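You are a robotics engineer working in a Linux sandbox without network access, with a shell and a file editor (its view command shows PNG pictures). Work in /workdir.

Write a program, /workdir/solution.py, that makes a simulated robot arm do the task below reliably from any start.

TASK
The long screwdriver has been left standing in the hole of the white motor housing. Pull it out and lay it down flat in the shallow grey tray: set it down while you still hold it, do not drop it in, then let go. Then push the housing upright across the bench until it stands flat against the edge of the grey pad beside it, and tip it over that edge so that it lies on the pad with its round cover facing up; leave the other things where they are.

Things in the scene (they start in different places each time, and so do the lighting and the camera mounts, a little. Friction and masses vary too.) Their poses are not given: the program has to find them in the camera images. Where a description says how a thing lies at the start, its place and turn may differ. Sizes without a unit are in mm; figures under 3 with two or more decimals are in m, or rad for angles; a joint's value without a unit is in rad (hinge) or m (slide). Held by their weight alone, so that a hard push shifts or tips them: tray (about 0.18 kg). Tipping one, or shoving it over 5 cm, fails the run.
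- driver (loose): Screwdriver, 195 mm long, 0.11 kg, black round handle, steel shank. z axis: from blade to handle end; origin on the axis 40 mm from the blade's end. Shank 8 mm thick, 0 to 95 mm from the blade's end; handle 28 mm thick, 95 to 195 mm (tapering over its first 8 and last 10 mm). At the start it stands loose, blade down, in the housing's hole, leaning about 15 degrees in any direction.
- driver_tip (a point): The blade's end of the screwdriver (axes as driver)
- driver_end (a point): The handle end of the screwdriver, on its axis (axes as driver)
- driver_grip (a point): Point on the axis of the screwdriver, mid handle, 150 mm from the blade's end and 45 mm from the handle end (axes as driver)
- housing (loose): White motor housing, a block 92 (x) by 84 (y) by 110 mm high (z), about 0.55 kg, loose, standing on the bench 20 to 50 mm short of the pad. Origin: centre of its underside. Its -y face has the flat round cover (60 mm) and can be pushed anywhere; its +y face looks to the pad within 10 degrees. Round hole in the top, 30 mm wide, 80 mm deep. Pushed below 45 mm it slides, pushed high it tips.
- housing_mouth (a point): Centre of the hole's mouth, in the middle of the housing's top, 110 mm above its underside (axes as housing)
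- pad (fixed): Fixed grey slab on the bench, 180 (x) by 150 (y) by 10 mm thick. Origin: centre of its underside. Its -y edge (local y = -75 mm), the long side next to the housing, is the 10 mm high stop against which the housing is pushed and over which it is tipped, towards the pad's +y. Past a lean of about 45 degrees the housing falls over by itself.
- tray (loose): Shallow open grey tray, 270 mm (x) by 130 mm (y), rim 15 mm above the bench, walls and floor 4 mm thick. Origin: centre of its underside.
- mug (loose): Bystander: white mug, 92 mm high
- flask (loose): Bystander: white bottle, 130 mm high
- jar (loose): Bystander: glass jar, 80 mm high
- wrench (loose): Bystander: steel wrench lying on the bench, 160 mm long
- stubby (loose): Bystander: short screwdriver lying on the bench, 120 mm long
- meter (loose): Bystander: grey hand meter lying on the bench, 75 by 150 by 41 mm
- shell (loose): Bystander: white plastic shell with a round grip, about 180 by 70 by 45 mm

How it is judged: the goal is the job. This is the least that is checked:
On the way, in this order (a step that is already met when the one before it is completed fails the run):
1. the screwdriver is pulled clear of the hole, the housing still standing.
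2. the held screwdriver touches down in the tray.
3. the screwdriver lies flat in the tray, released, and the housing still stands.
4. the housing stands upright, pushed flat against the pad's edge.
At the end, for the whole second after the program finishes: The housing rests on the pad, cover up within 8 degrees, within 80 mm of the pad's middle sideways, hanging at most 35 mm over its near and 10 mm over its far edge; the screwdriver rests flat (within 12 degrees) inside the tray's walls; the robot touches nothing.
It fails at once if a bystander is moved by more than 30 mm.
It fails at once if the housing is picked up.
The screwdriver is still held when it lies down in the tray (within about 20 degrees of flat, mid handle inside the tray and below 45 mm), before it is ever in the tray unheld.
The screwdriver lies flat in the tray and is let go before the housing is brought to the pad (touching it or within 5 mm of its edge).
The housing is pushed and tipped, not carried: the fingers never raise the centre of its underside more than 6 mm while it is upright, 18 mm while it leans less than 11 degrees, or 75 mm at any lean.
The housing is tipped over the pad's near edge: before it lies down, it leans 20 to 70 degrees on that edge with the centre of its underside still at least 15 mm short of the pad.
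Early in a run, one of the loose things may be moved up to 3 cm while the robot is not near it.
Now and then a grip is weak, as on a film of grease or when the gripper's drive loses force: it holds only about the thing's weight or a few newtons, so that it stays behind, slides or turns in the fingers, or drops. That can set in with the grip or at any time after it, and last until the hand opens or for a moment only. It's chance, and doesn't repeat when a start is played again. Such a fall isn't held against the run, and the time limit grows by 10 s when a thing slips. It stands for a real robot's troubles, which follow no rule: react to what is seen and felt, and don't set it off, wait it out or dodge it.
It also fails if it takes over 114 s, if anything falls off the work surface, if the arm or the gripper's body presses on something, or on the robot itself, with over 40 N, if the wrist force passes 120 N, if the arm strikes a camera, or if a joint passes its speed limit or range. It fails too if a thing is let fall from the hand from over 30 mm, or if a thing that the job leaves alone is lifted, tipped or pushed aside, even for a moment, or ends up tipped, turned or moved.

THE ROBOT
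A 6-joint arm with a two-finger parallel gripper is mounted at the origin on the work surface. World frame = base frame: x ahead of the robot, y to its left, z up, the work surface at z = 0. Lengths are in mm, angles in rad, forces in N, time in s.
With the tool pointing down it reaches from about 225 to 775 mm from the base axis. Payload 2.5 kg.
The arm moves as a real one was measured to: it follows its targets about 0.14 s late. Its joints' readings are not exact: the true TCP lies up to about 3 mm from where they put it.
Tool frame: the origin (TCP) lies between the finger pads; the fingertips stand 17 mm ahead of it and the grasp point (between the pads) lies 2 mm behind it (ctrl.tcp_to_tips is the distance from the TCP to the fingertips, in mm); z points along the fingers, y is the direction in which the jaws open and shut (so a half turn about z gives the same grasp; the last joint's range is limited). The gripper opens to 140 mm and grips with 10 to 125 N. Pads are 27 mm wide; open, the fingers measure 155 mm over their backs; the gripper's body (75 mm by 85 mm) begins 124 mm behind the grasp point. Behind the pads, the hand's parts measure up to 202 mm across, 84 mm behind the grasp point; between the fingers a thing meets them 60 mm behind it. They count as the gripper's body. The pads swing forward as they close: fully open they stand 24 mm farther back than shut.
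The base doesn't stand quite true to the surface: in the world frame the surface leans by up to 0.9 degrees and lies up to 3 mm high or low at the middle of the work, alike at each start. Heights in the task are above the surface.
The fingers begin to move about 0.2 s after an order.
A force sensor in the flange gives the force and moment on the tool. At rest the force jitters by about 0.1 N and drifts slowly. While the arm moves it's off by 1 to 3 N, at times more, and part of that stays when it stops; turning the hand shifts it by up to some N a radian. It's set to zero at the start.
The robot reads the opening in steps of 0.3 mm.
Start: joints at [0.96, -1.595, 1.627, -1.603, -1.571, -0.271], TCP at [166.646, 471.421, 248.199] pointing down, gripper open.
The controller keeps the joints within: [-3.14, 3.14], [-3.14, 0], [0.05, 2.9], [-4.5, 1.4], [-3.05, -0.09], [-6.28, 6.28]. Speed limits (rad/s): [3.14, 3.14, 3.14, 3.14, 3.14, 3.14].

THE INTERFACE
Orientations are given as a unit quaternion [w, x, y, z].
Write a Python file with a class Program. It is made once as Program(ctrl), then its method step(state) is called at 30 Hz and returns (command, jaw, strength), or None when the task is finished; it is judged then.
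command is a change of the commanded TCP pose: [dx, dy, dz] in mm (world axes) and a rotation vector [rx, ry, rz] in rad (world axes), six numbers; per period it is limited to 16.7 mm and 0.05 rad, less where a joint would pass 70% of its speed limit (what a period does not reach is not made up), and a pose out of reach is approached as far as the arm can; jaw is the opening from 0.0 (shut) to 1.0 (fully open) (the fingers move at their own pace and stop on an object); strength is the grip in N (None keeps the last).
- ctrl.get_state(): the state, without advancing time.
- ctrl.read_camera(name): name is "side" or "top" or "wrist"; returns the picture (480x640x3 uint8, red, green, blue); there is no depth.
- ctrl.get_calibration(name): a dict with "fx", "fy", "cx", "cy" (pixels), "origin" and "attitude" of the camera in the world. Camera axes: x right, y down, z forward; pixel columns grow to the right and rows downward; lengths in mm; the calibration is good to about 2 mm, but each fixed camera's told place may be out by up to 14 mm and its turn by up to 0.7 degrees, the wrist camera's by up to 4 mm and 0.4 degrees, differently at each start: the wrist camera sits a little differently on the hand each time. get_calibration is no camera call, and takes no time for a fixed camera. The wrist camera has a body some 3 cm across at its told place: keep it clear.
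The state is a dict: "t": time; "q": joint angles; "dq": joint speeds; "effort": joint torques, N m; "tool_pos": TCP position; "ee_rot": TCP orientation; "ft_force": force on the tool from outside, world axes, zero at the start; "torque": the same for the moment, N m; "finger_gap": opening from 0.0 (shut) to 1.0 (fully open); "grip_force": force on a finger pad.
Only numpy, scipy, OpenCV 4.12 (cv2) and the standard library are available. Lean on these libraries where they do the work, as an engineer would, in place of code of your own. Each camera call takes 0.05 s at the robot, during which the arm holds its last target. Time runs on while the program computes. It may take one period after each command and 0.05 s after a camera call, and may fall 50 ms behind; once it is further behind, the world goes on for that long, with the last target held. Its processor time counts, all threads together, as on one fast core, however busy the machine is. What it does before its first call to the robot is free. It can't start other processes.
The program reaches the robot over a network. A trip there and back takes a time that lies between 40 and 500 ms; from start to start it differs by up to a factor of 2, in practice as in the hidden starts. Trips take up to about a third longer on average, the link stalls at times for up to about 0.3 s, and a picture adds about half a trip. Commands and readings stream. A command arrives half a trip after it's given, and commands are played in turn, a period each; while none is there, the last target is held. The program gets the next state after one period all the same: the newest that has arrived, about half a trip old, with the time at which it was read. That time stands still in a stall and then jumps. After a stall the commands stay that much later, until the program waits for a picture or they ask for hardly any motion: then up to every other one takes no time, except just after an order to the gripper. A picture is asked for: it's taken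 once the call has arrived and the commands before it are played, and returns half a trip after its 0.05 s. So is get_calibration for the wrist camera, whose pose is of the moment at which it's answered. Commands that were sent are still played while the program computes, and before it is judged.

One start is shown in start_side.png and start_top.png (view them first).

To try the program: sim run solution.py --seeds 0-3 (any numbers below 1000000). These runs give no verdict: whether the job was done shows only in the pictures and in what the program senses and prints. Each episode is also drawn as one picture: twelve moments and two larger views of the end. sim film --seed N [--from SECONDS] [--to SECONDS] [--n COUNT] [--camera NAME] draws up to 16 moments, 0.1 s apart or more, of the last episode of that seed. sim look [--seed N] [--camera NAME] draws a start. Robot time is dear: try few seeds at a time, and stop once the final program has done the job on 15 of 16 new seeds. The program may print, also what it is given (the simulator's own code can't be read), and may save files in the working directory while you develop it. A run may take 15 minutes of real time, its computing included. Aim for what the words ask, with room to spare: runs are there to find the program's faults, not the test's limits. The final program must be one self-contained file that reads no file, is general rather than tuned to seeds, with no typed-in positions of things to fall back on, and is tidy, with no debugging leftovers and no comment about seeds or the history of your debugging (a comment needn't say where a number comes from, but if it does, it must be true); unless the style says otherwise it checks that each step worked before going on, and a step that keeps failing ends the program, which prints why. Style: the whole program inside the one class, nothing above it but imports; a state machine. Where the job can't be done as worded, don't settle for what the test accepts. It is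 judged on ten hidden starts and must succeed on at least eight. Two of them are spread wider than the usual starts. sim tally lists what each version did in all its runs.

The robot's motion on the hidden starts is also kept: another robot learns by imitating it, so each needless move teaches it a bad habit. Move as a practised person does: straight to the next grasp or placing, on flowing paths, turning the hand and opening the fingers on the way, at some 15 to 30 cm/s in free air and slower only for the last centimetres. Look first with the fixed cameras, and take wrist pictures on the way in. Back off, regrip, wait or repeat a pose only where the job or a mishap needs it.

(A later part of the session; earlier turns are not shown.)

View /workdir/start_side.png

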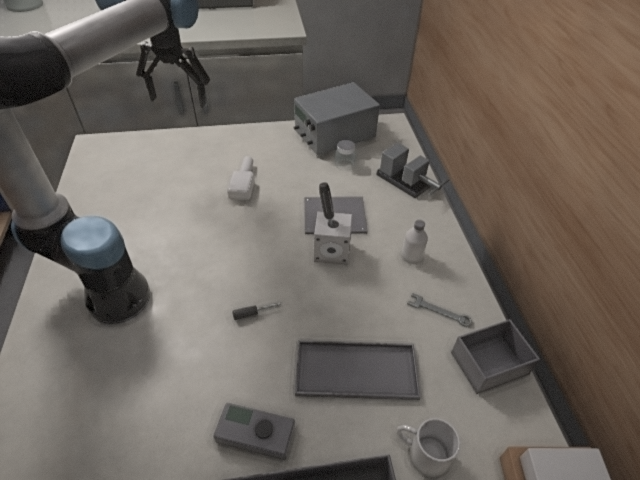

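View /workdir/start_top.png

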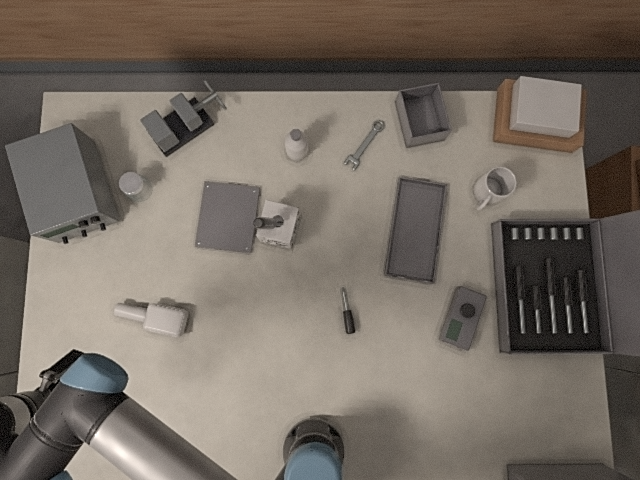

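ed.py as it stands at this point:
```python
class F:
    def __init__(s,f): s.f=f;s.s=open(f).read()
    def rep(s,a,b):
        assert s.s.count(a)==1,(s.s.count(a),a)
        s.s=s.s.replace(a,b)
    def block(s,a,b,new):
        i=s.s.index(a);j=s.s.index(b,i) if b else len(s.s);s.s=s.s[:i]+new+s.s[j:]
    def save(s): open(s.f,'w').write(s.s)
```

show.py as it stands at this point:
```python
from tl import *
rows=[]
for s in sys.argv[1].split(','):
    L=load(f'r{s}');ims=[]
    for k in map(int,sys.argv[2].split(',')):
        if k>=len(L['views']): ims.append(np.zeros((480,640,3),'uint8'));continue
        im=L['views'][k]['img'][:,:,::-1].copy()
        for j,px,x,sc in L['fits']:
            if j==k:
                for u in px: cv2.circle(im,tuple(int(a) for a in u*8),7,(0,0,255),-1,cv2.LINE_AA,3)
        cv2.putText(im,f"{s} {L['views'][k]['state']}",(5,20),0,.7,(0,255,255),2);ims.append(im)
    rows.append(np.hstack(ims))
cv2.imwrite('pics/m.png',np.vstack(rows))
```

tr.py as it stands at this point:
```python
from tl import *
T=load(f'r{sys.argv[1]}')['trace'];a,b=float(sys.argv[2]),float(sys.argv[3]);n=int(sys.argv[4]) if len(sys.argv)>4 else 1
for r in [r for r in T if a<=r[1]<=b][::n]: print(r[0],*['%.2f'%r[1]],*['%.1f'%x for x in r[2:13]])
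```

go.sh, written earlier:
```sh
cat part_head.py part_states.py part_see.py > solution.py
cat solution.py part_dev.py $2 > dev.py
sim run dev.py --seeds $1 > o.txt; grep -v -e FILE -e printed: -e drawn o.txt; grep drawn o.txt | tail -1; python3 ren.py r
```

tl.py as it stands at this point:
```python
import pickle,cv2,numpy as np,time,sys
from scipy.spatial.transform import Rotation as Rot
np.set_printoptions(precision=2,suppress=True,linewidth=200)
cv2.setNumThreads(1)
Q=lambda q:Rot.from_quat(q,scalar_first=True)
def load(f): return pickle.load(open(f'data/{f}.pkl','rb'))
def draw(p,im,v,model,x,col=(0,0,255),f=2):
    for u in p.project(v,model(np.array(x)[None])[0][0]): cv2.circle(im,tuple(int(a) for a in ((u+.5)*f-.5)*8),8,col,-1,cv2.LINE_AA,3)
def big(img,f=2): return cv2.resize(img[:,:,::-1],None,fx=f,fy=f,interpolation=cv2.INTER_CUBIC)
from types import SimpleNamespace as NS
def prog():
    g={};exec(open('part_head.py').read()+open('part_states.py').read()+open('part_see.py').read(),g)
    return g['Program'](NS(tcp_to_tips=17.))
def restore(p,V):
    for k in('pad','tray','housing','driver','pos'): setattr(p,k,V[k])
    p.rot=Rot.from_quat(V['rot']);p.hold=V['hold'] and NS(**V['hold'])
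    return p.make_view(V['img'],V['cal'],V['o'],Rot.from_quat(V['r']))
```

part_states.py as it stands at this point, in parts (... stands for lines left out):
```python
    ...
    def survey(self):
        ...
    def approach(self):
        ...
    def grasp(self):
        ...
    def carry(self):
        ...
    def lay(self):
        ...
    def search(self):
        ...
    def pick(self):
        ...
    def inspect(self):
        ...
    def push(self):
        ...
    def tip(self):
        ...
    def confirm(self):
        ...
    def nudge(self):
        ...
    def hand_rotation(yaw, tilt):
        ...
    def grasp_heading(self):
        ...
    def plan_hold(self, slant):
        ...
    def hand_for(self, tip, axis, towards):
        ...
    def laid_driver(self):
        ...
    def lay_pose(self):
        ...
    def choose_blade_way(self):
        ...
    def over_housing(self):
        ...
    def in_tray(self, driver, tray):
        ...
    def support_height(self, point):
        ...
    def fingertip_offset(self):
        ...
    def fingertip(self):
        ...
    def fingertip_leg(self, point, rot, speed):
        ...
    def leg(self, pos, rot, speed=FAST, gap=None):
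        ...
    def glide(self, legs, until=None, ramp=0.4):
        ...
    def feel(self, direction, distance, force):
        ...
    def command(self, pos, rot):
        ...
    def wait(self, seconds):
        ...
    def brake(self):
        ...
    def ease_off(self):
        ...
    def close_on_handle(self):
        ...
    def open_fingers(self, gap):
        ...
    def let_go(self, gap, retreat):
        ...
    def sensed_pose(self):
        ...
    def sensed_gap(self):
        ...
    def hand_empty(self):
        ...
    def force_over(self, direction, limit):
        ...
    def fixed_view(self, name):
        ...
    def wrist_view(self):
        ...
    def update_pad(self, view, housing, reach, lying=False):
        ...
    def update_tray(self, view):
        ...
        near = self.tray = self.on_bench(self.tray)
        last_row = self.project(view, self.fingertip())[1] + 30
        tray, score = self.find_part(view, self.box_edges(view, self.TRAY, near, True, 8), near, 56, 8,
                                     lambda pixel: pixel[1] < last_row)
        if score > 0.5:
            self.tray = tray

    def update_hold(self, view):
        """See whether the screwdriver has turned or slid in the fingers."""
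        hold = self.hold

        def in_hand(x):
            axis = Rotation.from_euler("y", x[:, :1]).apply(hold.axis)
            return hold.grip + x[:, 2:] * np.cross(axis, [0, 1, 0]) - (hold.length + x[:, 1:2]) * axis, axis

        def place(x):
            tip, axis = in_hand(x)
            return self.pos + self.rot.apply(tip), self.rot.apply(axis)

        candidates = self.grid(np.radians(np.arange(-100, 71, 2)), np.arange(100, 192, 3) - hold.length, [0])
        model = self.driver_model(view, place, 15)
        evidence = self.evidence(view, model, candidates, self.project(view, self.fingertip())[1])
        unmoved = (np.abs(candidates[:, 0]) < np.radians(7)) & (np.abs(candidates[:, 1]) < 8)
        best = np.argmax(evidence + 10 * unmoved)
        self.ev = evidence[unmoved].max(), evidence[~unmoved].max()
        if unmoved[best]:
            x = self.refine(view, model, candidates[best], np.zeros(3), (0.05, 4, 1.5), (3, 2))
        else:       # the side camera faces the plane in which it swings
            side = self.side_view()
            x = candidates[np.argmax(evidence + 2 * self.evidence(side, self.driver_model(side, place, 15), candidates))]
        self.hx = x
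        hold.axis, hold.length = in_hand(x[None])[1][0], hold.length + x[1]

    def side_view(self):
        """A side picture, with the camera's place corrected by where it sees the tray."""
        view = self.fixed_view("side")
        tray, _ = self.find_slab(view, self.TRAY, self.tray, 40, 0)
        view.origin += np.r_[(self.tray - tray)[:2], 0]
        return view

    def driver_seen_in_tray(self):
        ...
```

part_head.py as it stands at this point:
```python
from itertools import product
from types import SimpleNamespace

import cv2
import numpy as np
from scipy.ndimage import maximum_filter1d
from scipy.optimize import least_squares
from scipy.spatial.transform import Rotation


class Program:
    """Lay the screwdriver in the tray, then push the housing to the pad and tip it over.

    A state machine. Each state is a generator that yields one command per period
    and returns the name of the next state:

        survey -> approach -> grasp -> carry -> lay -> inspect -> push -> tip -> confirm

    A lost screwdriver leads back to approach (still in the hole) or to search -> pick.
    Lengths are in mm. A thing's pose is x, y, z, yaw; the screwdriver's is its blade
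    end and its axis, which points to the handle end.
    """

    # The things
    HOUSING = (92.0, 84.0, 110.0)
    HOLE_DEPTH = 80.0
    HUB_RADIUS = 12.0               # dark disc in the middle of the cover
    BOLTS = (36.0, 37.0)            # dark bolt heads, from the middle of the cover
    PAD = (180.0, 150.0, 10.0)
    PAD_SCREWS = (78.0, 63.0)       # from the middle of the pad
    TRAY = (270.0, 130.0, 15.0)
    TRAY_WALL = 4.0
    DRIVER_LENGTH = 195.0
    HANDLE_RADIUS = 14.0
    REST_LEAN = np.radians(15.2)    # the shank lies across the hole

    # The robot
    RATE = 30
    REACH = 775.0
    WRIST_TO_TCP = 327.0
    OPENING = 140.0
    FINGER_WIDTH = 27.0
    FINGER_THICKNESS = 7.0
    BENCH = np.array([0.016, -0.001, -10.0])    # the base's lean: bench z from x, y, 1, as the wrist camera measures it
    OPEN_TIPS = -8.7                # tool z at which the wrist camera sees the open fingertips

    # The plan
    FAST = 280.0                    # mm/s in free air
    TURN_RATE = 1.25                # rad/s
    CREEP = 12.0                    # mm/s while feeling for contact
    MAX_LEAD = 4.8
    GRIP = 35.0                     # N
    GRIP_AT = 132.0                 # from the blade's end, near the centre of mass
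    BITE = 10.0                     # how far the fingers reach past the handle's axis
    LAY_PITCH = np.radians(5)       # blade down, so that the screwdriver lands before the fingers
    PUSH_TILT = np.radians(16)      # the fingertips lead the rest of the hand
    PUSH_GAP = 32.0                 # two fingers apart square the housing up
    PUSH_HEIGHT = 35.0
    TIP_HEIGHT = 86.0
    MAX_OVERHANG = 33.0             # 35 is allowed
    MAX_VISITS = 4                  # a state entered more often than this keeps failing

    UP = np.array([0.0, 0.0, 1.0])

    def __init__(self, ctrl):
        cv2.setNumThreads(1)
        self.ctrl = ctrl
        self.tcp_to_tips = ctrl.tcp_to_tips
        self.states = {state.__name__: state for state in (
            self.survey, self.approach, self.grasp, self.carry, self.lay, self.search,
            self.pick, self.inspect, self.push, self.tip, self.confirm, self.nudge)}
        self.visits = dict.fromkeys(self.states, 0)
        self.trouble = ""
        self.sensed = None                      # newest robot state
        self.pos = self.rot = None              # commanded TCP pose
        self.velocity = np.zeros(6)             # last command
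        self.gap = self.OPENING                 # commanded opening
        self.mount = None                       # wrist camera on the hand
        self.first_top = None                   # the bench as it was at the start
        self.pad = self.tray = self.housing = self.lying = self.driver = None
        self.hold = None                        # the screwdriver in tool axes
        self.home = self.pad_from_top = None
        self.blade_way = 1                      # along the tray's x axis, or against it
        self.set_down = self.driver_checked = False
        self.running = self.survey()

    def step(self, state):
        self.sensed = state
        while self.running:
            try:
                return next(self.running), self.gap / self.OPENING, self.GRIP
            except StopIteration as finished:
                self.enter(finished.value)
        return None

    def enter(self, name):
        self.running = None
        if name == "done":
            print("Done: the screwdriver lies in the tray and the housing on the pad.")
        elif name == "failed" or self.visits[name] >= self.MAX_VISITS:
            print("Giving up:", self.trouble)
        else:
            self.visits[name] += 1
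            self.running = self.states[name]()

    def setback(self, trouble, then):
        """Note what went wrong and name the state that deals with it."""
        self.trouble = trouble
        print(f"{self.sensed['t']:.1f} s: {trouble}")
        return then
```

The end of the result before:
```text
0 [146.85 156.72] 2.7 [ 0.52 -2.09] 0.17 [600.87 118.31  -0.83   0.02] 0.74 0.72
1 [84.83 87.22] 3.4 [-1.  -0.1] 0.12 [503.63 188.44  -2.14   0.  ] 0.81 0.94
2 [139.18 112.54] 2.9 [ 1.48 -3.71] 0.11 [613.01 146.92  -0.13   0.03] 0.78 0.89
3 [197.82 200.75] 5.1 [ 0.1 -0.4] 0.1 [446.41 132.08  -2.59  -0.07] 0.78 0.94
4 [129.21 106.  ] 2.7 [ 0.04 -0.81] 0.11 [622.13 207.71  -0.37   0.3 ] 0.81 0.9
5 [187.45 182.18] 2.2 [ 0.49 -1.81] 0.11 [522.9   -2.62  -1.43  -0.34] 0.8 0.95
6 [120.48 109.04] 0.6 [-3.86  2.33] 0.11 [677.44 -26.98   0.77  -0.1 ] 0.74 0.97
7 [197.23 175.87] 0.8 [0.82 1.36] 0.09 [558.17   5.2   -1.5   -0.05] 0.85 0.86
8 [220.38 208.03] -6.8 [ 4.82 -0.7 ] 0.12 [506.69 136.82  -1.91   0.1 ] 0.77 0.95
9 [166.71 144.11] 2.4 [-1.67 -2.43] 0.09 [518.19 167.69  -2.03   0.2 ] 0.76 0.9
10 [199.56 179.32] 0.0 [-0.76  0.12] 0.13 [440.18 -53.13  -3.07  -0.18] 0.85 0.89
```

```bash
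cd /workdir; python3 - <<'E'
from ed import F
f=F('part_states.py')
f.block("    def update_hold(","    def side_view",'''    def update_hold(self, view):
        """See whether the screwdriver has turned or slid in the fingers."""
        hold = self.hold

        def place(changes):
            axis = (self.rot * Rotation.from_euler("y", changes[:, :1])).apply(hold.axis)
            return self.pos + self.rot.apply(hold.grip) - (hold.length + changes[:, 1:]) * axis, axis

        changes = self.grid(np.radians(np.arange(-100, 71, 2)), np.arange(100, 192, 3) - hold.length)
        unmoved = (np.abs(changes) < [np.radians(11), 11]).all(1)
        evidence = 15 * unmoved + self.evidence(view, self.driver_model(view, place, 15), changes,
                                                self.project(view, self.fingertip())[1])
        self.ev = evidence[unmoved].max(), evidence[~unmoved].max()
        if not unmoved[evidence.argmax()]:
            side = self.side_view()         # it faces the plane in which the screwdriver can swing
            evidence += 2 * self.evidence(side, self.driver_model(side, place, 15), changes)
        self.hx = changes[evidence.argmax()]
        if not unmoved[evidence.argmax()]:
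            turn, slide = changes[evidence.argmax()]
            print(f"The screwdriver has turned {np.degrees(turn):.0f} degrees and slid {slide:.0f} mm in the fingers.")
            hold.axis, hold.length = Rotation.from_euler("y", turn).apply(hold.axis), hold.length + slide

''')
f.save()
f=F('part_head.py');f.rep("np.radians(5) ","np.radians(6) ");f.save()
E
mk(){ cat > $1 <<E

Dev=Program
class Program(Dev):
    n=0
    def step(s,st):
        r=Dev.step(s,st)
        if r is None: return r
        c,j,g=r
        if s.cur in('carry','lay') and s.visits['carry']==1:
            s.n+=1;t=s.n/30
            $2
        return c,j,g
E
}
mk fA.py "if t<0.8: j=31/140"
mk fB.py "if 1.5<t<1.9: j=40/140"
mk fC.py "if 3.5<t<3.9: j=40/140"
mk fD.py "j=(31 if t<.42 else 27.75)/140 if j==0 else j"
bash go.sh 11 fA.py; bash go.sh 12 fB.py;  bash go.sh 13 fC.py; bash go.sh 14 fD.py
```

```text
seed 11: ran (41.38 s, 0.78 s of it while the program computed)
  peaks (forces smoothed over 0.04 s; joint_speed as a share of its limit): {'wrist_N': 2.85, 'joint_speed': 0.54}
    0.0 survey>approach  camera_s[-2.67  1.95  1.61  0.  ]=0.99 part[502.55 166.07   0.03   0.06]=0.96 part[ 579.17 -328.19   -0.     -0.07]=0.97 housing[496.43  12.36  -2.09   0.19]=0.65
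    3.7 approach>grasp  housing[511.79  12.73  -2.23   0.16]=0.75 part[517.72 167.12  -2.     0.06]=0.92 fit[ 0.27  4.25  0.41 -0.96 -0.18]=0.92
    5.8 grasp>carry 
    7.3 s: the screwdriver slipped out
    7.3 carry>search 
    10.4 search>pick  lying_dr[ 595.63 -235.11   13.76    3.04]=0.54 lying_dr[ 583.82 -233.61   13.36   -0.09]=0.55 lying_dr[ 449.26 -292.34   15.49   -1.51]=0.49 lying_dr[ 449.77 -319.12   15.49    1.68]=0.37 lying_dr[559.8   -5.18 122.74  -1.79]=0.20 lying_dr[532.19 -36.05  12.66   1.69]=0.35 lying_dr[518.94 -16.32 122.43  -2.02]=0.34 lying_dr[533.4  -35.81  12.36   1.72]=0.36 lying_dr[ 690.77 -358.07   19.59    3.1 ]=0.39 lying_dr[ 646.61 -360.3    19.17    0.04]=0.65
    20.6 s: no firm grip on the fallen screwdriver
    20.6 pick>pick  lying_dr[ 661.56 -365.14   18.87   -0.03]=0.55
    27.0 s: no firm grip on the fallen screwdriver
    27.0 pick>pick  lying_dr[ 653.14 -355.5    18.97    0.05]=0.53
    33.3 s: no firm grip on the fallen screwdriver
    33.3 pick>pick  lying_dr[ 651.52 -346.17   18.85    0.12]=0.53
    39.8 s: no firm grip on the fallen screwdriver
    39.8 pick>pick  lying_dr[ 641.13 -338.04   18.72    0.19]=0.53
    Giving up: no firm grip on the fallen screwdriver
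1 run
seed 11 drawn, picture: /workdir/pics/film_58_11.png
seed 12: ran (37.18 s, 0.67 s of it while the program computed)
  peaks (forces smoothed over 0.04 s; joint_speed as a share of its limit): {'wrist_N': 21.51, 'joint_speed': 0.55}
    0.0 survey>approach  camera_s[ 1.49 -0.4  -2.03 -0.  ]=0.97 part[642.45 246.06   0.04  -0.11]=0.78 part[ 577.99 -189.6    -0.      0.08]=0.96 housing[612.22 103.8   -0.32  -0.13]=0.77
    4.1 approach>grasp  housing[612.15  94.54  -0.38  -0.12]=0.84 part[640.02 230.7   -0.26  -0.11]=0.94 fit[ 0.27  3.21 -0.94  0.1  -1.96]=0.68 fit[ 0.16  3.35  0.1  -0.03 -0.05]=0.15
    6.1 grasp>carry 
    9.0 s: the screwdriver slipped out
    9.0 carry>search 
    12.5 search>pick  lying_dr[535.53 -87.34  12.62  -2.74]=0.84 lying_dr[511.87 -99.63  12.26   0.42]=0.71 lying_dr[ 438.14 -197.45   11.17    1.55]=0.47 lying_dr[ 439.36 -211.11   11.09   -1.35]=0.46 lying_dr[ 650.76 -128.75   18.69   -3.2 ]=0.50 lying_dr[ 624.42 -128.48   18.27   -0.03]=0.68 lying_dr[ 662.36 -248.87   19.33   -2.86]=0.43 lying_dr[ 641.8  -257.72   18.91    0.02]=0.58
    21.9 pick>carry  lying_dr[535.96 -83.02  12.57  -2.82]=0.80
    24.2 carry>lay  part[ 565.3  -190.25   -0.93    0.1 ]=0.76 ev [288.85 259.08] [-0.1  1. ]
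    27.0 lay>inspect  dz 0.5
    29.8 inspect>push  part[ 556.96 -188.93   -0.94    0.11]=0.97 lying_dr[ 529.94 -188.27   16.7    -3.03]=0.84 housing[610.84  98.07  -1.2   -0.11]=0.81 part[637.83 234.61  -0.91  -0.11]=0.88
    32.9 push>tip  short -0.1
    34.1 tip>confirm 
    35.7 confirm>done  housing[620.36 184.41  10.66  -0.11]=1.00 part[637.35 233.31   0.38  -0.11]=0.92 res [-11.61  30.45   1.  ]
    Done: the screwdriver lies in the tray and the housing on the pad.
1 run
seed 12 drawn, picture: /workdir/pics/film_59_12.png
seed 13: ran (40.78 s, 0.68 s of it while the program computed)
  peaks (forces smoothed over 0.04 s; joint_speed as a share of its limit): {'wrist_N': 30.67, 'joint_speed': 0.37}
    0.0 survey>approach  camera_s[ 0.6   2.46 -1.3   0.  ]=0.98 part[608.56 298.3    0.04  -0.13]=0.78 part[ 562.15 -268.13    0.04   -0.05]=0.96 housing[572.1  160.01  -1.01  -0.25]=0.78
    3.7 approach>grasp  housing[557.93 150.66  -1.2   -0.32]=0.66 part[592.82 286.09  -0.87  -0.12]=0.89 fit[ 0.27  1.71 -0.36 -0.18 -1.15]=0.85
    5.6 grasp>carry 
    9.4 carry>lay  part[ 543.68 -299.5    -0.77   -0.06]=0.83 ev [169.32 111.92] [ 0.03 -2.  ]
    10.6 s: the screwdriver slipped out over the tray
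    10.6 lay>search  dz 5.0
    15.1 search>pick  lying_dr[ 464.92 -366.25   16.21    3.05]=0.50 lying_dr[ 447.46 -365.09   15.8    -0.07]=0.46 lying_dr[ 640.77 -361.92   18.6     3.32]=0.47 lying_dr[ 610.24 -364.94   18.15    0.06]=0.63 lying_dr[ 486.72 -288.83   16.14   -3.22]=0.55 lying_dr[ 459.71 -286.62   15.74   -0.1 ]=0.77 lying_dr[136.71 481.18   5.56   3.03]=0.40 lying_dr[120.13 475.18   5.14   0.14]=0.40
    25.0 pick>carry  lying_dr[ 464.5  -283.6    15.56   -0.03]=0.70
    27.4 carry>lay  part[ 543.27 -300.07   -0.9    -0.05]=0.88 part[ 533.4  -297.62   -0.95   -0.05]=0.87 ev [14.2 32.5] [-0.07  7.  ]
    30.9 lay>inspect  dz -3.8
    33.7 inspect>push  part[ 533.55 -297.55   -0.94   -0.04]=0.88 lying_dr[ 577.05 -305.62   17.49   -0.15]=0.87 housing[557.52 151.22   0.59  -0.27]=0.81 part[592.32 287.7    0.47  -0.12]=0.85
    36.6 push>tip  short 0.7
    37.8 tip>confirm 
    39.3 confirm>done  housing[567.33 237.68   9.9   -0.12]=0.95 part[592.25 286.36   0.31  -0.12]=0.88 res [-18.99  31.28   0.95]
    Done: the screwdriver lies in the tray and the housing on the pad.
1 run
seed 13 drawn, picture: /workdir/pics/film_60_13.png
seed 14: ran (55.58 s, 0.75 s of it while the program computed)
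  peaks (forces smoothed over 0.04 s; joint_speed as a share of its limit): {'wrist_N': 30.96, 'joint_speed': 0.54}
    0.0 survey>approach  camera_s[-1.13  0.86  0.09 -0.  ]=0.98 part[521.03 301.     0.05  -0.15]=0.93 part[ 527.25 -299.43    0.06    0.23]=0.95 housing[488.01 139.47  -2.31  -0.13]=0.72
    3.6 approach>grasp  housing[489.37 126.33  -2.58  -0.09]=0.73 part[529.59 285.03  -2.49  -0.16]=0.83 fit[ 0.27  4.18  0.51 -1.47  0.02]=0.89
    5.6 grasp>carry 
    The screwdriver has turned -68 degrees and slid -32 mm in the fingers.
    9.1 carry>lay  part[ 546.75 -313.56   -1.29    0.22]=0.97 part[ 546.66 -327.12   -1.29    0.23]=0.97 ev [-71.31   3.51] [ -1.19 -32.  ]
    15.5 lay>inspect  dz -7.1
    18.5 s: the screwdriver is not seen lying in the tray
    18.5 inspect>search  part[ 547.11 -327.91   -1.28    0.23]=0.96 lying_dr[ 475.2  -278.72   16.54   -2.83]=0.54
    21.9 search>pick  lying_dr[496.73  70.83 122.13   1.56]=0.30 lying_dr[514.28 126.2  122.23  -2.08]=0.13 lying_dr[504.1   83.98  11.91   1.45]=0.32 lying_dr[493.28  97.03 122.    -1.66]=0.33 lying_dr[ 696.58 -293.78   15.21   -1.32]=0.42 lying_dr[ 677.59 -287.72   15.29    1.92]=0.40 lying_dr[ 576.63 -376.52   13.29   -2.96]=0.64 lying_dr[ 552.52 -385.     12.9     0.33]=0.56 lying_dr[119.86 464.94   5.69  -2.66]=0.33 lying_dr[ 99.38 452.52   5.31   0.48]=0.45
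    33.0 s: no firm grip on the fallen screwdriver
    33.0 pick>pick  lying_dr[ 567.37 -369.81   13.62   -2.98]=0.48
    40.0 s: no firm grip on the fallen screwdriver
    40.0 pick>pick  lying_dr[ 565.98 -360.27   17.42   -3.04]=0.47
    47.0 s: no firm grip on the fallen screwdriver
    47.0 pick>pick  lying_dr[ 565.91 -350.71   17.46   -3.11]=0.47
    53.9 s: no firm grip on the fallen screwdriver
    53.9 pick>pick  lying_dr[ 566.36 -341.21   17.49   -3.18]=0.47
    Giving up: no firm grip on the fallen screwdriver
1 run
seed 14 drawn, picture: /workdir/pics/film_61_14.png
```

```bash
cd /workdir; python3 show.py 11,12,13,14 3,4,5,6; python3 tr.py 11 5.8 7.6 4; python3 tr.py 12 6.1 9.2 5; sim film --seed 14 --from 5.5 --to 17 --n 16
```

View /workdir/pics/m.png

```text
carry 5.84 497.3 1.4 159.5 497.2 1.4 160.5 -1.0 1.8 1.3 25.3 35.8
carry 5.97 497.3 1.4 159.5 496.6 0.0 171.8 -0.8 1.8 1.2 25.3 35.8
carry 6.11 497.3 1.4 159.5 495.1 -2.9 195.8 -0.9 2.0 0.9 26.3 22.0
carry 6.25 497.1 1.2 161.1 493.5 -6.0 222.2 -0.6 2.4 -0.7 30.7 0.0
carry 6.37 496.6 0.2 169.7 492.0 -9.2 248.6 -0.7 2.1 -1.0 31.0 0.0
carry 6.49 495.7 -2.0 188.8 490.6 -13.0 274.0 -2.1 2.8 -1.3 31.0 0.0
carry 6.63 494.2 -5.2 215.9 491.3 -24.4 287.9 -1.3 3.5 -0.5 31.0 0.0
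carry 6.78 492.6 -8.5 243.9 494.8 -46.1 286.1 -0.1 2.9 -0.3 31.0 0.0
carry 6.91 491.3 -12.6 268.8 499.0 -70.2 280.7 0.3 2.3 1.3 31.0 0.0
carry 7.04 491.8 -23.2 284.0 503.2 -94.3 275.3 -0.8 4.4 0.9 23.2 0.0
carry 7.15 494.0 -38.5 285.9 506.4 -112.6 271.2 -0.9 3.5 1.3 0.5 0.0
search 7.31 498.5 -66.0 281.2 506.9 -115.7 270.6 -1.4 2.2 0.0 0.0 0.0
search 7.44 502.7 -89.9 276.0 506.2 -114.5 275.7 -1.5 1.6 0.7 0.0 0.0
search 7.57 505.6 -107.6 272.2 498.5 -101.1 285.6 -1.1 0.4 0.3 0.0 0.0
carry 6.12 582.8 103.4 156.1 582.8 103.5 156.0 0.1 -0.4 2.0 24.5 36.3
carry 6.28 582.8 103.4 156.1 581.7 103.4 164.1 -0.2 -0.3 1.6 24.5 36.1
carry 6.44 582.8 103.4 156.1 577.9 103.1 192.3 -0.2 -0.5 1.6 24.5 36.1
carry 6.53 582.8 103.4 156.1 573.5 102.8 225.4 -0.0 -0.3 1.3 24.5 36.1
carry 6.75 581.4 103.4 165.7 569.0 102.5 258.3 0.1 -0.3 1.5 24.5 36.0
carry 6.95 578.3 103.2 188.8 565.1 96.2 282.8 1.1 0.7 -1.5 24.5 36.0
carry 7.10 574.7 103.0 217.3 562.6 73.0 283.2 0.3 -0.1 -0.3 24.5 36.0
carry 7.28 570.0 102.6 253.2 560.5 45.1 276.9 -1.1 -0.0 -0.8 24.5 36.0
carry 7.44 566.2 97.2 277.3 558.5 17.2 270.7 -0.2 -0.5 1.2 24.5 36.0
carry 7.62 563.3 76.0 282.4 556.4 -10.7 264.4 -1.0 0.1 1.5 24.5 36.0
carry 7.78 561.1 49.2 277.5 554.3 -38.5 258.1 0.1 0.0 0.2 24.5 36.0
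carry 7.95 559.0 23.5 271.6 552.2 -66.4 251.8 -0.6 0.7 -0.3 24.5 36.0
carry 8.12 556.9 -4.2 265.3 550.1 -94.3 245.6 -1.1 1.0 -0.7 24.5 36.0
carry 8.27 555.0 -29.3 259.7 548.0 -122.2 239.3 0.6 -0.1 -0.9 39.0 0.1
carry 8.44 552.8 -58.5 253.1 545.9 -150.1 233.0 -0.3 1.3 0.0 40.0 0.0
carry 8.54 551.5 -75.1 249.3 543.9 -177.1 226.9 -0.4 0.8 -0.4 40.0 0.0
carry 8.78 548.6 -114.0 240.4 542.7 -191.9 223.6 -1.2 1.6 -0.4 0.0 0.0
carry 8.93 546.7 -140.4 234.5 542.5 -195.4 222.8 -0.4 0.1 0.5 0.0 0.0
search 9.12 544.4 -170.3 227.7 542.5 -195.4 229.6 0.2 0.1 -0.9 0.0 0.0
picture: /workdir/pics/part_1_14.png
```

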